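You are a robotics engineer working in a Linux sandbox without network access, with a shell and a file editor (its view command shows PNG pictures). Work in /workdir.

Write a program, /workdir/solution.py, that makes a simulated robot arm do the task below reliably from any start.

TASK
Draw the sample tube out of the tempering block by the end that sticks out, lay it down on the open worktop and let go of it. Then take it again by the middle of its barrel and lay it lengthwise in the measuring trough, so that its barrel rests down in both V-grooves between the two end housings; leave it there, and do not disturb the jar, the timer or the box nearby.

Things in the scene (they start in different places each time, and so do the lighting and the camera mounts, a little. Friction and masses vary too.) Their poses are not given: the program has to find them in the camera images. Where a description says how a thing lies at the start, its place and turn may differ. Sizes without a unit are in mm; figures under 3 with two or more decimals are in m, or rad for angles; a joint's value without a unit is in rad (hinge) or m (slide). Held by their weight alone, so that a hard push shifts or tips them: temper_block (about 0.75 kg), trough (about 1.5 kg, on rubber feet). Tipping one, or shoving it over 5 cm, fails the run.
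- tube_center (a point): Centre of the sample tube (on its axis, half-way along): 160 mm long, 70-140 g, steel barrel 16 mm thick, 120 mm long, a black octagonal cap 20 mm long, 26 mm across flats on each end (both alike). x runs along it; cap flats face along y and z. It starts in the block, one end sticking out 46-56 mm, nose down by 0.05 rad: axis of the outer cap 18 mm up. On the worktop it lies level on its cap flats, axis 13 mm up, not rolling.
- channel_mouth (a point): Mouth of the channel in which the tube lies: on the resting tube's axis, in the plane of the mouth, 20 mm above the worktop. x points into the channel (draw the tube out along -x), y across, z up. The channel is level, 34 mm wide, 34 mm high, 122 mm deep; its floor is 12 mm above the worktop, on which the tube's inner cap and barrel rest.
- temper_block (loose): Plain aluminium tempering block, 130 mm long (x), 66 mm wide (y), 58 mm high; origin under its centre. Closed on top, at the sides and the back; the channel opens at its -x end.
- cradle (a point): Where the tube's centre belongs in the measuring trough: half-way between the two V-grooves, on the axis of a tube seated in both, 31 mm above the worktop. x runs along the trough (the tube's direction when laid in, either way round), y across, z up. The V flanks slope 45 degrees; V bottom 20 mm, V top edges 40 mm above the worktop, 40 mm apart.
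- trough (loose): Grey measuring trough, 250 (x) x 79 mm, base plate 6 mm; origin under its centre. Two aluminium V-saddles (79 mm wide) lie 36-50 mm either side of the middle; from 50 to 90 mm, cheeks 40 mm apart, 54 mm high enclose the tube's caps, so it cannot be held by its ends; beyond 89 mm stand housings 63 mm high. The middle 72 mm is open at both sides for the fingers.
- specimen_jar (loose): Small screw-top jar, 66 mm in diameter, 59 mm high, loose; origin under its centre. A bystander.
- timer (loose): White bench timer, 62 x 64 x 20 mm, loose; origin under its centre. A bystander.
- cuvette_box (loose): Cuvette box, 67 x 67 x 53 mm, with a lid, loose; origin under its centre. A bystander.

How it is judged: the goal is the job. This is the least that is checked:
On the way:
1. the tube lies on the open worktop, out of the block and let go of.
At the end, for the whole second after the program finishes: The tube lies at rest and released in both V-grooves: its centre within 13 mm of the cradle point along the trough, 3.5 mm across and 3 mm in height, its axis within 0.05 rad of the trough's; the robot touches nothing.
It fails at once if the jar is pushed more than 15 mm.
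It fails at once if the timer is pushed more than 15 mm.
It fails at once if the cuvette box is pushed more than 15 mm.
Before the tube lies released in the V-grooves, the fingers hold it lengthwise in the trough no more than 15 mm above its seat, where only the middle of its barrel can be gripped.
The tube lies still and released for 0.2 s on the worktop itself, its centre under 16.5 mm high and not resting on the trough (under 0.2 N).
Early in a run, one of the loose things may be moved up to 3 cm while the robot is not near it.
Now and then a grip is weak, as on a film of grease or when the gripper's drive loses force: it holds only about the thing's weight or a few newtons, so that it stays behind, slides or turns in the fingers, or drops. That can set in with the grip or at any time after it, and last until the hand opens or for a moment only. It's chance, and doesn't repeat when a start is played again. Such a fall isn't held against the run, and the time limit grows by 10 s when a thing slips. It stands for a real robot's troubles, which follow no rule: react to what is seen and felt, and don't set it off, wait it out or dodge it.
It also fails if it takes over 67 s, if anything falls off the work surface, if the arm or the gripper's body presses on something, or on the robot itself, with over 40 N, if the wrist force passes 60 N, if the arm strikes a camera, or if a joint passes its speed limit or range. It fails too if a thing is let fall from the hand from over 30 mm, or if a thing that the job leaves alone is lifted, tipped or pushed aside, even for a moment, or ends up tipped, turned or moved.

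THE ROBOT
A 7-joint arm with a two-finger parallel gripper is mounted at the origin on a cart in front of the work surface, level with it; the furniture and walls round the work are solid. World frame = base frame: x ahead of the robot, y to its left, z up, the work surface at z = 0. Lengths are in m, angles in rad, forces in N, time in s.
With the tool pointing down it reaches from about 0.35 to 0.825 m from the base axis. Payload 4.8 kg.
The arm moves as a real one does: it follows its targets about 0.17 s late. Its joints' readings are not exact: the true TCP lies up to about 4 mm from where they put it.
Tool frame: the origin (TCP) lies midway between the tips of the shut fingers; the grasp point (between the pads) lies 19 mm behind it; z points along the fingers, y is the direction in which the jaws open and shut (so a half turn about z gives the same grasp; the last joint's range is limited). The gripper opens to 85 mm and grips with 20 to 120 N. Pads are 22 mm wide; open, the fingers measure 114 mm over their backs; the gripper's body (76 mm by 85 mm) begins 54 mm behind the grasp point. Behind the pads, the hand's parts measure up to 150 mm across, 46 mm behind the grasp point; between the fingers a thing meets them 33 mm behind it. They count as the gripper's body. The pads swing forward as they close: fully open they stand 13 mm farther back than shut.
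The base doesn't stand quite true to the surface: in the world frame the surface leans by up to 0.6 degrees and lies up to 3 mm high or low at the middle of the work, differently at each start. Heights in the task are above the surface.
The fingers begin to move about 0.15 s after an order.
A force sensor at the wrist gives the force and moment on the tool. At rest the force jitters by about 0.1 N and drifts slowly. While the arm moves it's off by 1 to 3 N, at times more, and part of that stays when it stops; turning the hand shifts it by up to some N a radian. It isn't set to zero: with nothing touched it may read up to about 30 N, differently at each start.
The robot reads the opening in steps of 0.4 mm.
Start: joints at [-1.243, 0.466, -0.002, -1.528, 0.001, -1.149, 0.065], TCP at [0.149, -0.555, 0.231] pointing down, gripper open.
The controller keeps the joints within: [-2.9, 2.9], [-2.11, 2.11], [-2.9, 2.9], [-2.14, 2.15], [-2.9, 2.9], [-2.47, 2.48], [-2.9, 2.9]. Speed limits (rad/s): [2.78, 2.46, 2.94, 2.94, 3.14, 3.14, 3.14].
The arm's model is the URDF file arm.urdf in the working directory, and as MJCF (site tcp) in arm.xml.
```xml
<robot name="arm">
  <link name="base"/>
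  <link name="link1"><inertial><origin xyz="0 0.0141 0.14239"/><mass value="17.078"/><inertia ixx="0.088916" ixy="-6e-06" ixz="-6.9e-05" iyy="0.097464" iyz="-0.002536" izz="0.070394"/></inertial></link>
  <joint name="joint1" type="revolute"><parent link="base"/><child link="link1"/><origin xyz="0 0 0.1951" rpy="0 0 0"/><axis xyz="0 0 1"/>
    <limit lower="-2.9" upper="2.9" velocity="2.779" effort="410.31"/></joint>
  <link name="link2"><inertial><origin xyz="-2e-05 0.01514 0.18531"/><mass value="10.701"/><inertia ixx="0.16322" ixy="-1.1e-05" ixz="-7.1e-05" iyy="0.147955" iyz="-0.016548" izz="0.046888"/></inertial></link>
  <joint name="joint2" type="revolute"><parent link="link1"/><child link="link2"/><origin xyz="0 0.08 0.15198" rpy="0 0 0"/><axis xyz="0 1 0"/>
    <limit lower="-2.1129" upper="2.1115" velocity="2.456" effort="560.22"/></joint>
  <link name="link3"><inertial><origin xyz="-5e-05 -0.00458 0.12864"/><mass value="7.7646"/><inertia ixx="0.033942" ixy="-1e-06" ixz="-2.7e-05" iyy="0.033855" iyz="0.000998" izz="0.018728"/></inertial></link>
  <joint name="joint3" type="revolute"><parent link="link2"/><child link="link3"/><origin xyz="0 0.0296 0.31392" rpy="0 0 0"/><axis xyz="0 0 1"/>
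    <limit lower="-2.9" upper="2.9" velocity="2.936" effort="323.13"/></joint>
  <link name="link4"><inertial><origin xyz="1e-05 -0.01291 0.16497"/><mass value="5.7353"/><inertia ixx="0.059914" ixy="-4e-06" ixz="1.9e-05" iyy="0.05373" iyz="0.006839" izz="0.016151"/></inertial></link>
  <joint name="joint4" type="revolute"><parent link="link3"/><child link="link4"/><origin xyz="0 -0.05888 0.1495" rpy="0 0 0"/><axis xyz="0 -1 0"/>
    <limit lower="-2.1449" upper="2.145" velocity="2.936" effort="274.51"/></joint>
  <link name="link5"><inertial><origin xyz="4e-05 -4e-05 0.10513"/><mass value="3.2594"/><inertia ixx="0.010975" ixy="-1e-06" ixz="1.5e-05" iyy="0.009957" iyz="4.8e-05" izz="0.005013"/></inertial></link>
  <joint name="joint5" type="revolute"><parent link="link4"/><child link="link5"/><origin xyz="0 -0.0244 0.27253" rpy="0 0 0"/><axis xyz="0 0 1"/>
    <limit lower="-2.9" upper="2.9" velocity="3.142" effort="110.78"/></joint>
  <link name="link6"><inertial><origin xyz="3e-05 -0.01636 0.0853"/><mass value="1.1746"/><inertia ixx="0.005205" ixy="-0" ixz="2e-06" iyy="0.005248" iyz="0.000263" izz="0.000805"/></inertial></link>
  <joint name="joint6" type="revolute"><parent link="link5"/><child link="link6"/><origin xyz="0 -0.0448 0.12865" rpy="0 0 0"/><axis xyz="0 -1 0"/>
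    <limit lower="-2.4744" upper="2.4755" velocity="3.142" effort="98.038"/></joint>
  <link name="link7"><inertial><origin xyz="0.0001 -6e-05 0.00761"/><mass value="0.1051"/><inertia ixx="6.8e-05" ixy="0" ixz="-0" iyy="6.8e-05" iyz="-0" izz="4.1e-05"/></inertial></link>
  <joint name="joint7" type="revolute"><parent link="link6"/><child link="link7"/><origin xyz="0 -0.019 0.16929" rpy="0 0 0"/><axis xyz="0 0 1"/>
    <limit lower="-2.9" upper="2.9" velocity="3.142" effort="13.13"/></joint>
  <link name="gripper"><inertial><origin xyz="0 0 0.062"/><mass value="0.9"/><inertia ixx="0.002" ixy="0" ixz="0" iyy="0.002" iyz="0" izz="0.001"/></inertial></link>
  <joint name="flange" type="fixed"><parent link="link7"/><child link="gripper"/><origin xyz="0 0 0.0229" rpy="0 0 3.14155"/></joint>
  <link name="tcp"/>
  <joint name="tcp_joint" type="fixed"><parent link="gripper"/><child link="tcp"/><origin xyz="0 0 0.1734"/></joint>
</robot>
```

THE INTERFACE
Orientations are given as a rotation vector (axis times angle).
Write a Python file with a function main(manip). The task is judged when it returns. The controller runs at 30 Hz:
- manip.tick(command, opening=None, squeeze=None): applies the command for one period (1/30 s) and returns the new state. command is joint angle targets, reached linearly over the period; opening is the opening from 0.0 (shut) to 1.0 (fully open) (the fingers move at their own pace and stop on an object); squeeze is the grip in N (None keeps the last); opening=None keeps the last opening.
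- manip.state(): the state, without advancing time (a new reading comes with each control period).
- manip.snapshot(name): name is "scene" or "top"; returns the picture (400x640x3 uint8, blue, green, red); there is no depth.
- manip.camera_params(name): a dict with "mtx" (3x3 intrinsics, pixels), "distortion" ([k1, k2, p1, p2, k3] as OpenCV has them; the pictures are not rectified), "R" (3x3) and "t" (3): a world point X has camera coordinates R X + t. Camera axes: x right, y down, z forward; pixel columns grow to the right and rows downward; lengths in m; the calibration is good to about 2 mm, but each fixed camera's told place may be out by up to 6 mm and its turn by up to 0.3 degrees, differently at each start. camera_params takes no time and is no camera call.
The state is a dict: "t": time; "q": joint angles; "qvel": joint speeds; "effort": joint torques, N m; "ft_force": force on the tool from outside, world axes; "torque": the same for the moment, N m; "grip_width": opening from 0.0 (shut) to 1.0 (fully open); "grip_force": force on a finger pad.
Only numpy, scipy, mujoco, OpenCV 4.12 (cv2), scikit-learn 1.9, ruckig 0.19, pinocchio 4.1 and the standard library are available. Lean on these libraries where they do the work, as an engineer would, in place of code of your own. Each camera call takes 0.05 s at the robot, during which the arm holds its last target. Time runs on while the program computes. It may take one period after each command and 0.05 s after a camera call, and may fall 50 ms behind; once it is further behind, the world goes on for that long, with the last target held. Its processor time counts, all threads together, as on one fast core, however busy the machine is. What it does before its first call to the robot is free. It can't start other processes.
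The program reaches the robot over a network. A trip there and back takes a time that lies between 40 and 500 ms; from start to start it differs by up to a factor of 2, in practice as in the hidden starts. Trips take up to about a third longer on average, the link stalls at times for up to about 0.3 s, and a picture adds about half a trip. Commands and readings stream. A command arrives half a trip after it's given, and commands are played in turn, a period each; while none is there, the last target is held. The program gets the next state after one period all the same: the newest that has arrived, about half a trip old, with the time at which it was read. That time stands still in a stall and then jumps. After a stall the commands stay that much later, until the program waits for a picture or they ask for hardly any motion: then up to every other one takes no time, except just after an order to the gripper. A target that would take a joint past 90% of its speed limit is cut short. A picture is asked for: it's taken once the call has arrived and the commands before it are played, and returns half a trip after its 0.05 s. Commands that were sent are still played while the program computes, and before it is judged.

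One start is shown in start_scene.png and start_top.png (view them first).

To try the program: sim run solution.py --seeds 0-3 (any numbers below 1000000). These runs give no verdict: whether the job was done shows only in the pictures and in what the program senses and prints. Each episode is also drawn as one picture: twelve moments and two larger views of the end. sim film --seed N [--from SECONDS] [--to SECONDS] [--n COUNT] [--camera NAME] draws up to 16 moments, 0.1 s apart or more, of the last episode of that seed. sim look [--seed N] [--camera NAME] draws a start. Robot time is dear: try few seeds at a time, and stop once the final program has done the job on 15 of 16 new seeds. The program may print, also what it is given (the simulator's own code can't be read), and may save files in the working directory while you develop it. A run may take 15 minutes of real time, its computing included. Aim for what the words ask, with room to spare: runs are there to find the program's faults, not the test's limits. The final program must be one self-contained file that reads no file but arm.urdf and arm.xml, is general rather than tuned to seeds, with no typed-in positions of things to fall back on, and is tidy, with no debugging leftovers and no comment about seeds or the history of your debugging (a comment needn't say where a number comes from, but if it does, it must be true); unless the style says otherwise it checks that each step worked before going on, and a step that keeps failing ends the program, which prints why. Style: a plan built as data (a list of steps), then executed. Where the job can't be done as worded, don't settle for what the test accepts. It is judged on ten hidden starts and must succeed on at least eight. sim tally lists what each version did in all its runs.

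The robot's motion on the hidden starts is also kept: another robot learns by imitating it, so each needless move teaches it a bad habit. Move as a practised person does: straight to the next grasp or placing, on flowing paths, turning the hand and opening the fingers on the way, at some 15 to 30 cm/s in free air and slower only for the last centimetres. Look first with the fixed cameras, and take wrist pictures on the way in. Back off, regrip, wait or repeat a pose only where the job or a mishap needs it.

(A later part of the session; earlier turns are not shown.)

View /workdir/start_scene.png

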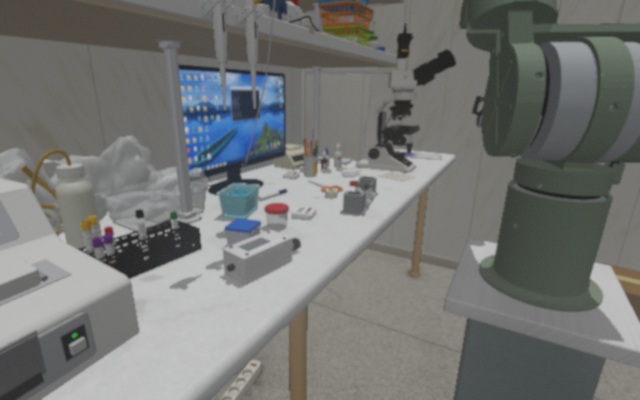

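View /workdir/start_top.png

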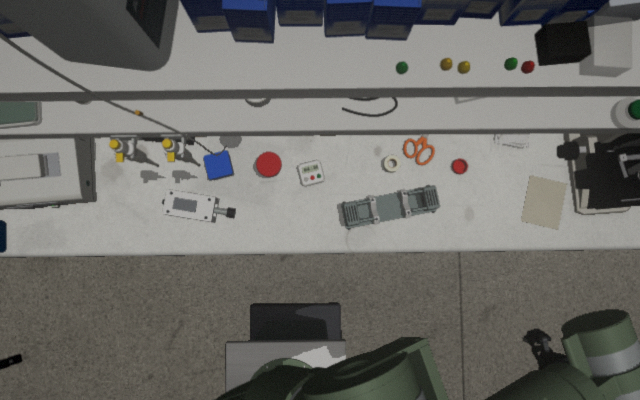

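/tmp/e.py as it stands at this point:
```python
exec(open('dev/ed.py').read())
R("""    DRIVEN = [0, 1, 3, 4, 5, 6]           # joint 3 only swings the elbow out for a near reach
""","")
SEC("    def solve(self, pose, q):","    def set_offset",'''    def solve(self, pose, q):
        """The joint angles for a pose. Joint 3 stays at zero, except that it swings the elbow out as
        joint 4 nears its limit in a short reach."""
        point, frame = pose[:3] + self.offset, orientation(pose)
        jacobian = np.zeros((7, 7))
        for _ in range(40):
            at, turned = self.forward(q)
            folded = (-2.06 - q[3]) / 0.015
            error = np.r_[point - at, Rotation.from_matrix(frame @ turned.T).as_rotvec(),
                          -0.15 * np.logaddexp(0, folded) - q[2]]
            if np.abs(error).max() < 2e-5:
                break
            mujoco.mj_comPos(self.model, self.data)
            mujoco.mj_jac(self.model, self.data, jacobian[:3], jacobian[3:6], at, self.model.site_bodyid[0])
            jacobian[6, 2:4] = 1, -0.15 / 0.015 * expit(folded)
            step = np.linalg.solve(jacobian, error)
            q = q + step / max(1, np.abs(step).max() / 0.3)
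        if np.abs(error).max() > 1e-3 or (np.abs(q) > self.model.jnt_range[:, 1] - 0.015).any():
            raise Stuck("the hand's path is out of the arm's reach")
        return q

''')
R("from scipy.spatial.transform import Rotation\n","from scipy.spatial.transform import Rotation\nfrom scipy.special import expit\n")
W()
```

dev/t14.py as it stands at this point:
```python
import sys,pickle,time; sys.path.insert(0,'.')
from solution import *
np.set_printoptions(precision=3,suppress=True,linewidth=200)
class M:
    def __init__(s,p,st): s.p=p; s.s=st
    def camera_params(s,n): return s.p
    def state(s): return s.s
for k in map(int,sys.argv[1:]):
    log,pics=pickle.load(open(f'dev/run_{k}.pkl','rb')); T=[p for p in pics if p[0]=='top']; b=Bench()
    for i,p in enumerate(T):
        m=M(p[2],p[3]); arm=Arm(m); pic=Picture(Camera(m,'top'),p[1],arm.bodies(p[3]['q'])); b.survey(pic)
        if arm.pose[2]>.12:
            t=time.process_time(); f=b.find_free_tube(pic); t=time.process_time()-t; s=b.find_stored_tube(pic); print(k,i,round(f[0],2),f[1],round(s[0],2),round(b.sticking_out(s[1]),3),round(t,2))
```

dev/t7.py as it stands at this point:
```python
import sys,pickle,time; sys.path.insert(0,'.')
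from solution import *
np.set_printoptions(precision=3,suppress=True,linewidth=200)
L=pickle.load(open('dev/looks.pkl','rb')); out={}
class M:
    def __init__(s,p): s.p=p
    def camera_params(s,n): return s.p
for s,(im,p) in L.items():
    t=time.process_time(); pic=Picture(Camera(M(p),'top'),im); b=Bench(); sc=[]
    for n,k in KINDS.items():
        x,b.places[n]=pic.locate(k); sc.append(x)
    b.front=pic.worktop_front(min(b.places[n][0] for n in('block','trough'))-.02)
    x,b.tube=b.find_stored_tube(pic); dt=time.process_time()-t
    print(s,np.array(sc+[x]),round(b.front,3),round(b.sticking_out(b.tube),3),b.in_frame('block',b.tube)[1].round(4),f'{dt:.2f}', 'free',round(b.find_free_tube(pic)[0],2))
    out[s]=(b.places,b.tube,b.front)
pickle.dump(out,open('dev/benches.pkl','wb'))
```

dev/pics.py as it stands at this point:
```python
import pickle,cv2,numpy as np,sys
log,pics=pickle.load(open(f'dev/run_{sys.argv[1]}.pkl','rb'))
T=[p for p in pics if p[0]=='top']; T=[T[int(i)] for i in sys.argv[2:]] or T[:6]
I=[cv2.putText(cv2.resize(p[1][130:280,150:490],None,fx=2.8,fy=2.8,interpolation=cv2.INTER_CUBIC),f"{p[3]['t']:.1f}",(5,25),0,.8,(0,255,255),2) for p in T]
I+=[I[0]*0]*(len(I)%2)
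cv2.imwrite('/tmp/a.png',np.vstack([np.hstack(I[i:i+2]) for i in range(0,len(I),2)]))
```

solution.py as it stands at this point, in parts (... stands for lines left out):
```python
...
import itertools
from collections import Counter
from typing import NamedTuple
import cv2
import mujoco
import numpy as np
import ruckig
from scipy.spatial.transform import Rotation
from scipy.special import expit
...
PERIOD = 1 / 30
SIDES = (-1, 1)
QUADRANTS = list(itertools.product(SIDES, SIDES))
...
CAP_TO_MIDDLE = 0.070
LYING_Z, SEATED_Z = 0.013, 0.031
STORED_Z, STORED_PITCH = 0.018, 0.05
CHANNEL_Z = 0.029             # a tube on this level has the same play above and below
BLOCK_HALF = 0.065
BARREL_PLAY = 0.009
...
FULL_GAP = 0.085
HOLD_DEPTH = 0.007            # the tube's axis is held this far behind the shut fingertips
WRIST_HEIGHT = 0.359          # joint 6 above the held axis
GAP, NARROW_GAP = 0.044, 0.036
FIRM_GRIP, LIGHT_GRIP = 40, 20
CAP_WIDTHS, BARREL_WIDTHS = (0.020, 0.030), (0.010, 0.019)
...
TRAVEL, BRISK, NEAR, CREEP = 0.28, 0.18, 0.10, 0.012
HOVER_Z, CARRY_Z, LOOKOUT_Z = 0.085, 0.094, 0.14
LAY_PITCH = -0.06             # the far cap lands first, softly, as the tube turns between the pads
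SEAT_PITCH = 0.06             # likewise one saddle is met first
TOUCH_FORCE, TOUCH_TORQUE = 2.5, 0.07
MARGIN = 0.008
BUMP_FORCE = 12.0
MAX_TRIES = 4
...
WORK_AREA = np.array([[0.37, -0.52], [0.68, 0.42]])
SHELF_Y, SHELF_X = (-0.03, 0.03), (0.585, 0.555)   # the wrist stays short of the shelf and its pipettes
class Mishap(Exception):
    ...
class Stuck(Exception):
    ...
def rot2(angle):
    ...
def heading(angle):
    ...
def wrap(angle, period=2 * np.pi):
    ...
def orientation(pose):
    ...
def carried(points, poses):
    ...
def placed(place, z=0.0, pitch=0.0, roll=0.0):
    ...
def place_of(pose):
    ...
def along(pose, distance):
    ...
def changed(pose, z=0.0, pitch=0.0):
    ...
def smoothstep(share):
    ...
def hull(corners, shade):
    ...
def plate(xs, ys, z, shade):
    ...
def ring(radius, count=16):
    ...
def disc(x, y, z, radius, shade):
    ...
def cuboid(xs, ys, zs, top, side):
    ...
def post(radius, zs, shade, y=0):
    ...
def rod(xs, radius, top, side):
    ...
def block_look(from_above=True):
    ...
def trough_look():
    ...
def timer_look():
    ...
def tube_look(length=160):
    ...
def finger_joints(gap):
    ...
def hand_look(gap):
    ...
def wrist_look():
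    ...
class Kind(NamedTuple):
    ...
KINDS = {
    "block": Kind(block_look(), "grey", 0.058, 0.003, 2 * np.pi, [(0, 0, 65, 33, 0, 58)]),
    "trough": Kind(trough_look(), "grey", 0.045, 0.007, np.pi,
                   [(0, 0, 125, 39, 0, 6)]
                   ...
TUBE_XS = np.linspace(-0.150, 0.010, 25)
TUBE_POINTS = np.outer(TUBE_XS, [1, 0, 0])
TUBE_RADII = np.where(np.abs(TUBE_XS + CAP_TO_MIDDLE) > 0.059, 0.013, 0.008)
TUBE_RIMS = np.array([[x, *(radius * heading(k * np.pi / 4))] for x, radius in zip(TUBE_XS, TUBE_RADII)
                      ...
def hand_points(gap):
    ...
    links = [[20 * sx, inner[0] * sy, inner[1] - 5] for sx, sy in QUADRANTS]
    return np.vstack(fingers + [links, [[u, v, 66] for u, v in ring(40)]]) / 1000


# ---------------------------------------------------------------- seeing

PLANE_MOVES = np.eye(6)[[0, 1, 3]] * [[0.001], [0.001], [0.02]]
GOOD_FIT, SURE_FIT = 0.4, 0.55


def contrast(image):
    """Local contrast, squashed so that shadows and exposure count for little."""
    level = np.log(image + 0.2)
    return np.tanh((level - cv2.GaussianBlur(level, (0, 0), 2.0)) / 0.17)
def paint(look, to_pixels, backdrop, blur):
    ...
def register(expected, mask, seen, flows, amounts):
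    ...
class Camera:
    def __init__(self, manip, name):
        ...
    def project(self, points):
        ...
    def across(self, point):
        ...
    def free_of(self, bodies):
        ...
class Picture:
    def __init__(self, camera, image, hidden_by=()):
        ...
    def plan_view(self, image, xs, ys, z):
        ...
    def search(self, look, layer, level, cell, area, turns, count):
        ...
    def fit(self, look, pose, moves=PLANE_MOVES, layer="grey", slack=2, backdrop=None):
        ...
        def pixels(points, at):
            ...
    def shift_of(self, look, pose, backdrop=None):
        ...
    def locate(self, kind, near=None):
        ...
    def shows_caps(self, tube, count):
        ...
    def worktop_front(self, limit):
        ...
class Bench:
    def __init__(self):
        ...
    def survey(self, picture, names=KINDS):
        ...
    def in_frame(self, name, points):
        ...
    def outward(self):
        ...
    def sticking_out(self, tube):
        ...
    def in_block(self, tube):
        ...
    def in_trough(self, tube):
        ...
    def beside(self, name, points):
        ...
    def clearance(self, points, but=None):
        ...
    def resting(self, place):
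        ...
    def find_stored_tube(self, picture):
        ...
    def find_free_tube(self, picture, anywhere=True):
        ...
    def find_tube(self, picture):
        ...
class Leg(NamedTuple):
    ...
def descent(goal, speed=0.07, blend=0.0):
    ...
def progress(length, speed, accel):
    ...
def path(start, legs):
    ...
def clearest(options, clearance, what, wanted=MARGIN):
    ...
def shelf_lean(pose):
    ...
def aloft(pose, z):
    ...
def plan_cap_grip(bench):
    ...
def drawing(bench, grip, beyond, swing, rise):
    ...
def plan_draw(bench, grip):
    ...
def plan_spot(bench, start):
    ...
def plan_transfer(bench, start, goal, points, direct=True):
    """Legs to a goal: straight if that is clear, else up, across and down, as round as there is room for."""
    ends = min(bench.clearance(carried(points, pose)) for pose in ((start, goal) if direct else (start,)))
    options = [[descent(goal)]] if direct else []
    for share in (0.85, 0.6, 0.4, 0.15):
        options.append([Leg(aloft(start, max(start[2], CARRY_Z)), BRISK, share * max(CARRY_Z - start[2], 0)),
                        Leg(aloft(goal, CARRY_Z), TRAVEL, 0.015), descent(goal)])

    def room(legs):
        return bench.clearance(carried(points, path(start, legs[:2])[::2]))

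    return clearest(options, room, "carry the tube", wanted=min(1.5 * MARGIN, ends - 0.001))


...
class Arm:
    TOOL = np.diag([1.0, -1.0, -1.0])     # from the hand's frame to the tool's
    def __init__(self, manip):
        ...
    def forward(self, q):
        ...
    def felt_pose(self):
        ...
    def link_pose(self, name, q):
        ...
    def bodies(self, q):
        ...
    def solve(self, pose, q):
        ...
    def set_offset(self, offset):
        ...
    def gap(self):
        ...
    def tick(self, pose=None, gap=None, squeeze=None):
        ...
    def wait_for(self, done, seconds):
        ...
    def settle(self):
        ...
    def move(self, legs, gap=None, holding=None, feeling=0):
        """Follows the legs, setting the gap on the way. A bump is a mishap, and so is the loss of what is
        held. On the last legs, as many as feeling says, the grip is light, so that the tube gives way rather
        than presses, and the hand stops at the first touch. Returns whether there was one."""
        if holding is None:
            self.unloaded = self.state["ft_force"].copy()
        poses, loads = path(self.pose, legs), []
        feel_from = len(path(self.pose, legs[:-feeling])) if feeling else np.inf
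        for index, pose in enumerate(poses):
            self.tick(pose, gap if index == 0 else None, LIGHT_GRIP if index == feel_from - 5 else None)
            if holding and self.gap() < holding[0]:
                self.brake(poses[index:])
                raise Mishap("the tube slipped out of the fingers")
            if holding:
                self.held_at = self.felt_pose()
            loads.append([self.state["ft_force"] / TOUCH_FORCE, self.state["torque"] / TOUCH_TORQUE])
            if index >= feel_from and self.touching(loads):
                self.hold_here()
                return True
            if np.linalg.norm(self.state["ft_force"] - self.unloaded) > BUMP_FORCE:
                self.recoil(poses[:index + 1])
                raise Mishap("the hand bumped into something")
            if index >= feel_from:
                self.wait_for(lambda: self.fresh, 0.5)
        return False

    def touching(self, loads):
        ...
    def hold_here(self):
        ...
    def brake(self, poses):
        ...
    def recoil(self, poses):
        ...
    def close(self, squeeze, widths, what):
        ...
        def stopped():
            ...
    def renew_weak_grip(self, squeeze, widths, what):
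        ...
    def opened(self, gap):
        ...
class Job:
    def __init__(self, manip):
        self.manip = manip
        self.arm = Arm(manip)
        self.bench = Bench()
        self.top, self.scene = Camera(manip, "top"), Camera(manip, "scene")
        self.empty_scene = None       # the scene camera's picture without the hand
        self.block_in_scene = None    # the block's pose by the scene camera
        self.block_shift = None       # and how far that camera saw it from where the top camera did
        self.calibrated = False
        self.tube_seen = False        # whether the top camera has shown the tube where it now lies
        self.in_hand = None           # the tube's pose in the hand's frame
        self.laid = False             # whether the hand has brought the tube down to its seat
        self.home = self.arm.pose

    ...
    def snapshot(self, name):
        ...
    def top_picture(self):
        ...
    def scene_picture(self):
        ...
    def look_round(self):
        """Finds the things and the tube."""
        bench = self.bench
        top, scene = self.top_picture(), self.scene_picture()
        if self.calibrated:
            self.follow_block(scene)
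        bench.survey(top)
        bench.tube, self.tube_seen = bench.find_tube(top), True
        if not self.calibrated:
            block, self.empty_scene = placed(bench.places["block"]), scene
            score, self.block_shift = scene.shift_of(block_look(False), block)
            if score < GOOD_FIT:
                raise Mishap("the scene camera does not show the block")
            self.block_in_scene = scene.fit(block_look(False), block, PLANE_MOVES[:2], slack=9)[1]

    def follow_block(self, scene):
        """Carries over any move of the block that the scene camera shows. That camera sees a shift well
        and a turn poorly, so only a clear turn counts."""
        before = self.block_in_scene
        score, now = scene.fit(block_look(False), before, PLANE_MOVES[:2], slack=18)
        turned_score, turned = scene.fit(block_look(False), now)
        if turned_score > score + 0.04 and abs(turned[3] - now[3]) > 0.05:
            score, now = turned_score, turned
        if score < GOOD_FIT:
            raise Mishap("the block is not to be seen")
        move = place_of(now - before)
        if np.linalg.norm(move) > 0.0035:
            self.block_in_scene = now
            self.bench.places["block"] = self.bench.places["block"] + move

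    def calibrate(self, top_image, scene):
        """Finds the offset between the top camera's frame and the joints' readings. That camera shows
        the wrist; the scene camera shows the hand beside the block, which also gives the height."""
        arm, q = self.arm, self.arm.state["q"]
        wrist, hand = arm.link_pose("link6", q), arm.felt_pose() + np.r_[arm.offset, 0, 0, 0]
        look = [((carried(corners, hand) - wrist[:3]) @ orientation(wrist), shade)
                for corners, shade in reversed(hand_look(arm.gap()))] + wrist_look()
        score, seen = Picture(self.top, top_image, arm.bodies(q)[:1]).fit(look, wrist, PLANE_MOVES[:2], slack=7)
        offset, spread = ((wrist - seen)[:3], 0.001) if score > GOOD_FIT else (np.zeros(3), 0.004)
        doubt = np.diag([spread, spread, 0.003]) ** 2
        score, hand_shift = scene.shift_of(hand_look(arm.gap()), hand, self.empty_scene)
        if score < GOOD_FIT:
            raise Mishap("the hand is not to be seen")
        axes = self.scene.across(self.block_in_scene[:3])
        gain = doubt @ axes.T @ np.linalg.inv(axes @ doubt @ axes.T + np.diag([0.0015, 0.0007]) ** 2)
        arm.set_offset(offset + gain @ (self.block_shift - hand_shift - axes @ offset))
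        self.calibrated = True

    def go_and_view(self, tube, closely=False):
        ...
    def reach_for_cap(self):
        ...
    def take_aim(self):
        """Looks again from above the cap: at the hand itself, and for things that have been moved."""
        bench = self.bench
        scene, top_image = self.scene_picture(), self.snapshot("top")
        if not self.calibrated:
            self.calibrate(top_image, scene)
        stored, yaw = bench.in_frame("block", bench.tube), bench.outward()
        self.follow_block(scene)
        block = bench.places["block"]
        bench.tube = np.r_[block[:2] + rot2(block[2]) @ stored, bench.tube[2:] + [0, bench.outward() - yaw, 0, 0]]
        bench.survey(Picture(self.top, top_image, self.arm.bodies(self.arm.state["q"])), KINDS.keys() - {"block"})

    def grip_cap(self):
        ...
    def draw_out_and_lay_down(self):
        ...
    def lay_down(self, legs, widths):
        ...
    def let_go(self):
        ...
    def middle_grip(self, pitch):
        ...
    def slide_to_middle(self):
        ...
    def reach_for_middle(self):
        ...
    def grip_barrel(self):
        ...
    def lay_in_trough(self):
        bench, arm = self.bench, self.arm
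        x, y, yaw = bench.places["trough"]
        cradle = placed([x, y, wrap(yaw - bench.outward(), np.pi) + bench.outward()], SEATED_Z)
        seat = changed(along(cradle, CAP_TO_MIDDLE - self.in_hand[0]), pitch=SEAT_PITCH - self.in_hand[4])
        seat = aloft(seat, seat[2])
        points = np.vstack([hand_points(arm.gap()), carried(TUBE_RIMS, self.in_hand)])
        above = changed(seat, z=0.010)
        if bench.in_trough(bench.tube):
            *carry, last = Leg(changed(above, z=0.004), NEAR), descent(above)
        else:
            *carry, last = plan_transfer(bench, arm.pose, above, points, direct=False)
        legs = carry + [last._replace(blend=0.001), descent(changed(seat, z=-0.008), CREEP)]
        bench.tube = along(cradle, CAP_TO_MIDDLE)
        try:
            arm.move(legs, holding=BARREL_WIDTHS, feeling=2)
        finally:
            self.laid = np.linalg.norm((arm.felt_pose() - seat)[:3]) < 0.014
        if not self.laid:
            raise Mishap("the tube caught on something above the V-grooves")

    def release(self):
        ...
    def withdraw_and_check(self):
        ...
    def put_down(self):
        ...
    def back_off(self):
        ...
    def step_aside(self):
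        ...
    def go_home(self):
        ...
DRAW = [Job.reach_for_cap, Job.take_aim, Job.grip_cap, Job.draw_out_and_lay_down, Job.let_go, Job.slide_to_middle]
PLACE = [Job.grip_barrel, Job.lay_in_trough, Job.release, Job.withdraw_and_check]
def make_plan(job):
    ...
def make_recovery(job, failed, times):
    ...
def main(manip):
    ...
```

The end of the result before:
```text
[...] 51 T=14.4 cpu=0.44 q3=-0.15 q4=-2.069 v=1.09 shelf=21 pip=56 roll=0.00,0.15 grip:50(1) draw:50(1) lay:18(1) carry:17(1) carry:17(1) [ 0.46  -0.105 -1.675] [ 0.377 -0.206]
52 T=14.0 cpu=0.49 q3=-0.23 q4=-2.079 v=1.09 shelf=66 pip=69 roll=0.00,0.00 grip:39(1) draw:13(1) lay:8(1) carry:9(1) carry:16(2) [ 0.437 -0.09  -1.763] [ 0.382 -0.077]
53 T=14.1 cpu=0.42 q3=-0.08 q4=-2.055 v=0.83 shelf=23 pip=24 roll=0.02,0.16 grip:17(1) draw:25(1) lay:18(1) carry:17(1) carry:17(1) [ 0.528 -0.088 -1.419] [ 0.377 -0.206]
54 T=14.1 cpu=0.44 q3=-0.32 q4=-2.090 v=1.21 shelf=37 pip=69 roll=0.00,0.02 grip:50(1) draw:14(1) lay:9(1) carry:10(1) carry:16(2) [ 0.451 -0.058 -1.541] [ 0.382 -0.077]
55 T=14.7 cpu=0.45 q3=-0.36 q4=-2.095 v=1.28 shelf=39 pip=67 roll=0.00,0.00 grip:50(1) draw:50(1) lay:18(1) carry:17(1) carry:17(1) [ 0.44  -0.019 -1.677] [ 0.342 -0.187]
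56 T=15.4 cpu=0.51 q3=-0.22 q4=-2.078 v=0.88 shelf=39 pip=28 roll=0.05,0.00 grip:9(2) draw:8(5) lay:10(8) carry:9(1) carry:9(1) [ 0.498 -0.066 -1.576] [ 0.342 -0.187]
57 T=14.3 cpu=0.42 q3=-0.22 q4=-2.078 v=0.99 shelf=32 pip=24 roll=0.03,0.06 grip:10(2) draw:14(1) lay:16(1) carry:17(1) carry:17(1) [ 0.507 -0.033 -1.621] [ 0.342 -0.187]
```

```bash
cd /workdir && export OMP_NUM_THREADS=1 OPENBLAS_NUM_THREADS=1; cat > dev/t17.py <<'E'
import sys,pickle,time; sys.path.insert(0,'.')
from solution import *
np.set_printoptions(precision=3,suppress=True,linewidth=200)
B=pickle.load(open('dev/benches.pkl','rb'))
b=Bench(); pl,b.tube,b.front=B[int(sys.argv[1])]; b.places=dict(pl); print(pl,b.tube)
grip,gap=plan_cap_grip(b); leg=plan_draw(b,grip); start=leg.via[-1]; print(start); ih=np.r_[0,0,0,0,b.tube[4]-grip[4],0]
spot=plan_spot(b,start); print(spot)
pts=np.vstack([hand_points(.0245),carried(TUBE_RIMS,ih)])
goal=changed(spot,z=.0124,pitch=LAY_PITCH-ih[4])
for share in (.15,0):
  legs=[Leg(aloft(start, max(start[2], CARRY_Z)), BRISK, share * max(CARRY_Z - start[2], 0)),Leg(aloft(goal, CARRY_Z), TRAVEL, 0.015), descent(goal)]
  for p in path(start,legs)[::3]: print(p,[ (n,round(1e3*b.clearance(carried(pts,p),but=n))) for n in ('block','jar')])
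E
python dev/t17.py 7; python -c "
import cv2; im=cv2.imread('dev/look_top_7.png'); print(im.shape); cv2.imwrite('/tmp/a.png',cv2.resize(im[im.shape[0]//6:im.shape[0]*3//5,im.shape[1]//5:im.shape[1]*4//5],None,fx=3,fy=3,interpolation=cv2.INTER_CUBIC))"
```

View /tmp/a.png

```text
{'block': array([0.478, 0.185, 1.464]), 'trough': array([ 0.498, -0.348,  1.439]), 'jar': array([ 0.455, -0.037,  0.   ]), 'box': array([0.607, 0.146, 1.185]), 'timer': array([ 0.592, -0.042,  5.12 ])} [ 0.465  0.076  0.018 -1.678  0.05   0.   ]
[ 0.413 -0.018  0.074 -2.008 -0.38   0.   ]
[ 0.515  0.012  0.013 -1.808  0.     0.   ]
[ 0.413 -0.018  0.074 -2.008 -0.38   0.   ] [('block', 5), ('jar', 3)]
[ 0.413 -0.018  0.076 -2.008 -0.38   0.   ] [('block', 7), ('jar', 3)]
[ 0.413 -0.018  0.083 -2.008 -0.38   0.   ] [('block', 13), ('jar', 3)]
[ 0.413 -0.018  0.09  -2.008 -0.38   0.   ] [('block', 20), ('jar', 3)]
[ 0.414 -0.018  0.094 -2.006 -0.378  0.   ] [('block', 23), ('jar', 3)]
[ 0.419 -0.016  0.094 -1.996 -0.364  0.   ] [('block', 22), ('jar', 0)]
[ 0.431 -0.013  0.094 -1.972 -0.332  0.001] [('block', 20), ('jar', -6)]
[ 0.45  -0.007  0.094 -1.936 -0.283  0.003] [('block', 20), ('jar', -8)]
[ 0.471 -0.001  0.094 -1.894 -0.226  0.005] [('block', 23), ('jar', 2)]
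[ 0.491  0.005  0.094 -1.855 -0.173  0.006] [('block', 26), ('jar', 17)]
[ 0.506  0.009  0.094 -1.827 -0.135  0.007] [('block', 26), ('jar', 26)]
[ 0.513  0.011  0.093 -1.812 -0.115  0.008] [('block', 25), ('jar', 25)]
[ 0.515  0.012  0.09  -1.808 -0.11   0.008] [('block', 23), ('jar', 23)]
[ 0.515  0.012  0.085 -1.808 -0.11   0.007] [('block', 19), ('jar', 19)]
[ 0.515  0.012  0.079 -1.808 -0.11   0.006] [('block', 14), ('jar', 14)]
[ 0.515  0.012  0.072 -1.808 -0.11   0.005] [('block', 11), ('jar', 11)]
[ 0.515  0.012  0.065 -1.808 -0.11   0.005] [('block', 8), ('jar', 8)]
[ 0.515  0.012  0.058 -1.808 -0.11   0.004] [('block', 7), ('jar', 7)]
[ 0.515  0.012  0.051 -1.808 -0.11   0.003] [('block', 7), ('jar', 7)]
[ 0.515  0.012  0.044 -1.808 -0.11   0.002] [('block', 7), ('jar', 7)]
[ 0.515  0.012  0.037 -1.808 -0.11   0.001] [('block', 7), ('jar', 7)]
[ 0.515  0.012  0.031 -1.808 -0.11   0.001] [('block', 7), ('jar', 7)]
[ 0.515  0.012  0.027 -1.808 -0.11   0.   ] [('block', 7), ('jar', 7)]
[ 0.515  0.012  0.026 -1.808 -0.11   0.   ] [('block', 7), ('jar', 7)]
[ 0.515  0.012  0.025 -1.808 -0.11   0.   ] [('block', 7), ('jar', 7)]
[ 0.413 -0.018  0.074 -2.008 -0.38   0.   ] [('block', 5), ('jar', 3)]
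[ 0.413 -0.018  0.076 -2.008 -0.38   0.   ] [('block', 7), ('jar', 3)]
[ 0.413 -0.018  0.083 -2.008 -0.38   0.   ] [('block', 13), ('jar', 3)]
[ 0.413 -0.018  0.09  -2.008 -0.38   0.   ] [('block', 20), ('jar', 3)]
[ 0.413 -0.018  0.094 -2.008 -0.38   0.   ] [('block', 23), ('jar', 3)]
[ 0.413 -0.018  0.094 -2.008 -0.38   0.   ] [('block', 23), ('jar', 3)]
[ 0.415 -0.017  0.094 -2.004 -0.375  0.   ] [('block', 23), ('jar', 2)]
[ 0.422 -0.015  0.094 -1.989 -0.355  0.001] [('block', 21), ('jar', -1)]
[ 0.437 -0.011  0.094 -1.962 -0.318  0.002] [('block', 20), ('jar', -5)]
[ 0.457 -0.005  0.094 -1.922 -0.265  0.003] [('block', 21), ('jar', -5)]
[ 0.478  0.001  0.094 -1.88  -0.208  0.005] [('block', 23), ('jar', 7)]
[ 0.497  0.006  0.094 -1.844 -0.159  0.007] [('block', 28), ('jar', 21)]
[ 0.509  0.01   0.094 -1.82  -0.127  0.008] [('block', 26), ('jar', 26)]
[ 0.514  0.011  0.092 -1.809 -0.112  0.008] [('block', 25), ('jar', 25)]
[ 0.515  0.012  0.089 -1.808 -0.11   0.007] [('block', 22), ('jar', 22)]
[ 0.515  0.012  0.083 -1.808 -0.11   0.007] [('block', 17), ('jar', 17)]
[ 0.515  0.012  0.076 -1.808 -0.11   0.006] [('block', 13), ('jar', 13)]
[ 0.515  0.012  0.069 -1.808 -0.11   0.005] [('block', 11), ('jar', 11)]
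[ 0.515  0.012  0.062 -1.808 -0.11   0.004] [('block', 7), ('jar', 7)]
[ 0.515  0.012  0.055 -1.808 -0.11   0.003] [('block', 7), ('jar', 7)]
[ 0.515  0.012  0.048 -1.808 -0.11   0.003] [('block', 7), ('jar', 7)]
[ 0.515  0.012  0.041 -1.808 -0.11   0.002] [('block', 7), ('jar', 7)]
[ 0.515  0.012  0.035 -1.808 -0.11   0.001] [('block', 7), ('jar', 7)]
[ 0.515  0.012  0.03  -1.808 -0.11   0.   ] [('block', 7), ('jar', 7)]
[ 0.515  0.012  0.027 -1.808 -0.11   0.   ] [('block', 7), ('jar', 7)]
[ 0.515  0.012  0.025 -1.808 -0.11   0.   ] [('block', 7), ('jar', 7)]
[ 0.515  0.012  0.025 -1.808 -0.11   0.   ] [('block', 7), ('jar', 7)]
(400, 640, 3)
```

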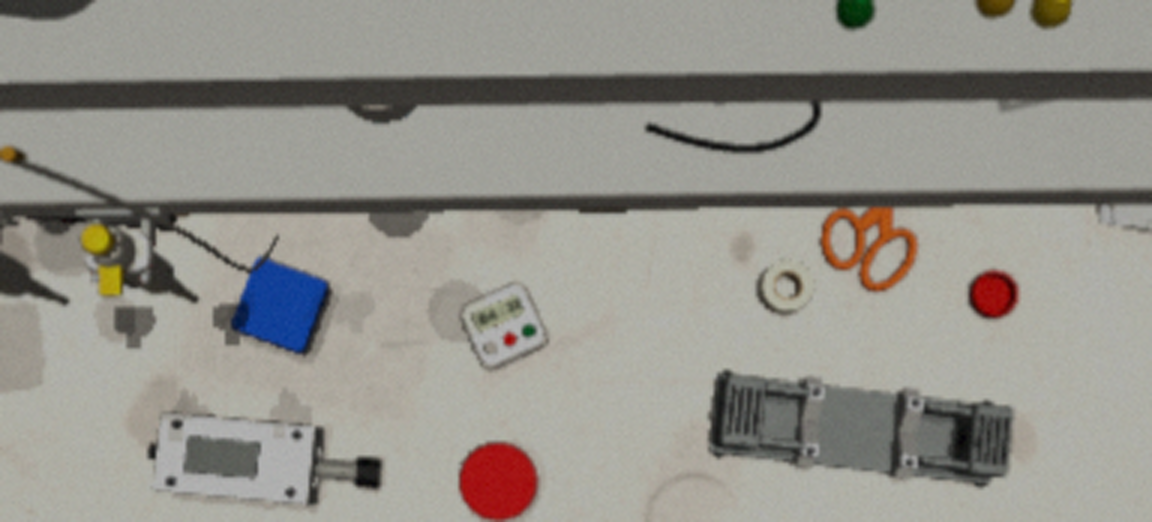

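```bash
cd /workdir && export OMP_NUM_THREADS=1 OPENBLAS_NUM_THREADS=1; cat > /tmp/e.py <<'E'
exec(open('dev/ed.py').read())
R("""    for share in (0.85, 0.6, 0.4, 0.15):
        options.append([Leg(aloft(start, max(start[2], CARRY_Z)), BRISK, share * max(CARRY_Z - start[2], 0)),
                        Leg(aloft(goal, CARRY_Z), TRAVEL, 0.015), descent(goal)])
""","""    for z, share in itertools.product((CARRY_Z, LOOKOUT_Z), (0.85, 0.6, 0.4, 0.15)):
        options.append([Leg(aloft(start, max(start[2], z)), BRISK, share * max(z - start[2], 0)),
                        Leg(aloft(goal, CARRY_Z), TRAVEL, 0.015), descent(goal)])
""")
R("""        self.block_in_scene = None    # the block's pose by the scene camera
        self.block_shift = None       # and how far that camera saw it from where the top camera did
""","""        self.block_shift = None       # how far that camera sees the block from where the top camera does
        self.scene_bias = None        # the same, as a shift on the worktop
""")
R("""            if score < GOOD_FIT:
                raise Mishap("the scene camera does not show the block")
            self.block_in_scene = scene.fit(block_look(False), block, PLANE_MOVES[:2], slack=9)[1]
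""","""            if score < FAIR_FIT:
                raise Mishap("the scene camera does not show the block")
            self.scene_bias = scene.fit(block_look(False), block, PLANE_MOVES[:2], slack=9)[1] - block
""")
SEC("    def follow_block(self, scene):","    def calibrate(",'''    def follow_block(self, scene):
        """Carries over any move of the block that the scene camera shows, and returns whether it shows the
        block at all. That camera sees a shift well and a turn poorly, so only a clear turn counts."""
        look, before = block_look(False), placed(self.bench.places["block"]) + self.scene_bias
        score, now = max((scene.fit(look, before, PLANE_MOVES[:2], slack=slack) for slack in (2, 18)),
                         key=lambda fit: fit[0])
        turned_score, turned = scene.fit(look, now)
        if turned_score > score + 0.04 and abs(turned[3] - now[3]) > 0.05:
            score, now = turned_score, turned
        move = place_of(now - before)
        if np.linalg.norm(move) < 0.0035:
            return score > FAIR_FIT / 2
        if score > FAIR_FIT:
            self.bench.places["block"] = self.bench.places["block"] + move
        return score > FAIR_FIT

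''')
R("GOOD_FIT, SURE_FIT = 0.4, 0.55","FAIR_FIT, GOOD_FIT, SURE_FIT = 0.32, 0.4, 0.55")
R("axes = self.scene.across(self.block_in_scene[:3])","axes = self.scene.across(placed(self.bench.places[\"block\"])[:3])")
R("""        if not self.calibrated:
            self.calibrate(top_image, scene)
        stored, yaw = bench.in_frame("block", bench.tube), bench.outward()
        self.follow_block(scene)
""","""        first_time = not self.calibrated
        if first_time:
            self.calibrate(top_image, scene)
        stored, yaw = bench.in_frame("block", bench.tube), bench.outward()
        if not self.follow_block(scene) and first_time:
            raise Mishap("the block is not to be seen")
""")
R("""        if score < GOOD_FIT:
            raise Mishap("the hand is not to be seen")""","""        if score < FAIR_FIT:
            raise Mishap("the hand is not to be seen")""")
R("above = changed(seat, z=0.010)","above = changed(seat, z=0.012)")
R("self.laid = np.linalg.norm((arm.felt_pose() - seat)[:3]) < 0.014","self.laid = np.linalg.norm((arm.felt_pose() - seat)[:3]) < 0.021")
R("than presses, and the hand stops at the first touch. Returns whether there was one.\"\"\"","than presses, and the hand stops at the first touch.\"\"\"")
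R("""                self.hold_here()
                return True
""","""                return self.hold_here()
""")
R("""                self.wait_for(lambda: self.fresh, 0.5)
        return False
""","""                self.wait_for(lambda: self.fresh, 0.5)
""")
W()
E
python /tmp/e.py; python dev/t10.py 7 9 25; python dev/t14.py 2 5 6 7 10; python dev/pics.py 2
```

View /tmp/a.png

```text
7 T=17.6 cpu=1.29 q3=-0.27 q4=-2.084 v=1.15 shelf=26 pip=-9 roll=0.00,0.11 grip:50(1) draw:5(63) lay:7(95) carry:3(6) carry:7(1) [ 0.515  0.012 -1.808] [ 0.355 -0.243]
9 T=16.5 cpu=0.84 q3=-0.22 q4=-2.078 v=1.02 shelf=38 pip=19 roll=0.00,0.00 grip:9(2) draw:8(58) lay:13(6) carry:12(1) carry:13(1) [ 0.463 -0.026 -1.791] [ 0.322 -0.22 ]
25 T=14.0 cpu=0.46 q3=-0.04 q4=-2.043 v=1.13 shelf=41 pip=47 roll=0.00,0.00 grip:50(1) draw:13(1) lay:13(1) carry:10(1) carry:13(2) [ 0.469 -0.174 -1.616] [ 0.267 -0.337]
2 0 0.0 None 0.89 0.056 0.34
2 3 0.9 [ 0.471 -0.079  0.013 -1.557  0.     0.   ] 0.0 0.131 0.3
2 4 0.89 [ 0.471 -0.079  0.013 -1.557  0.     0.   ] 0.0 0.131 0.25
2 6 0.0 None 0.0 0.131 0.27
2 7 0.0 None 0.0 0.131 0.27
2 9 0.0 None 0.0 0.131 0.3
5 0 0.0 None 0.83 0.049 0.28
5 3 0.71 [ 0.449 -0.383  0.031 -1.873  0.     0.   ] 0.0 0.04 0.27
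6 0 0.32 [ 0.468 -0.444  0.013 -3.293  0.     0.   ] 0.79 0.051 0.23
6 3 0.59 [ 0.472 -0.372  0.031 -1.776  0.     0.   ] 0.0 0.032 0.32
7 0 0.0 None 0.91 0.053 0.27
7 3 0.89 [ 0.501  0.012  0.013 -1.415  0.     0.   ] 0.85 0.04 0.19
7 5 0.87 [ 0.5    0.012  0.013 -1.417  0.     0.   ] 0.83 0.04 0.18
7 7 0.86 [ 0.501  0.012  0.013 -1.414  0.     0.   ] 0.83 0.04 0.17
10 0 0.0 None 0.87 0.05 0.24
10 3 0.33 [0.64  0.245 0.015 0.053 0.08  0.   ] 0.0 0.095 0.26
```

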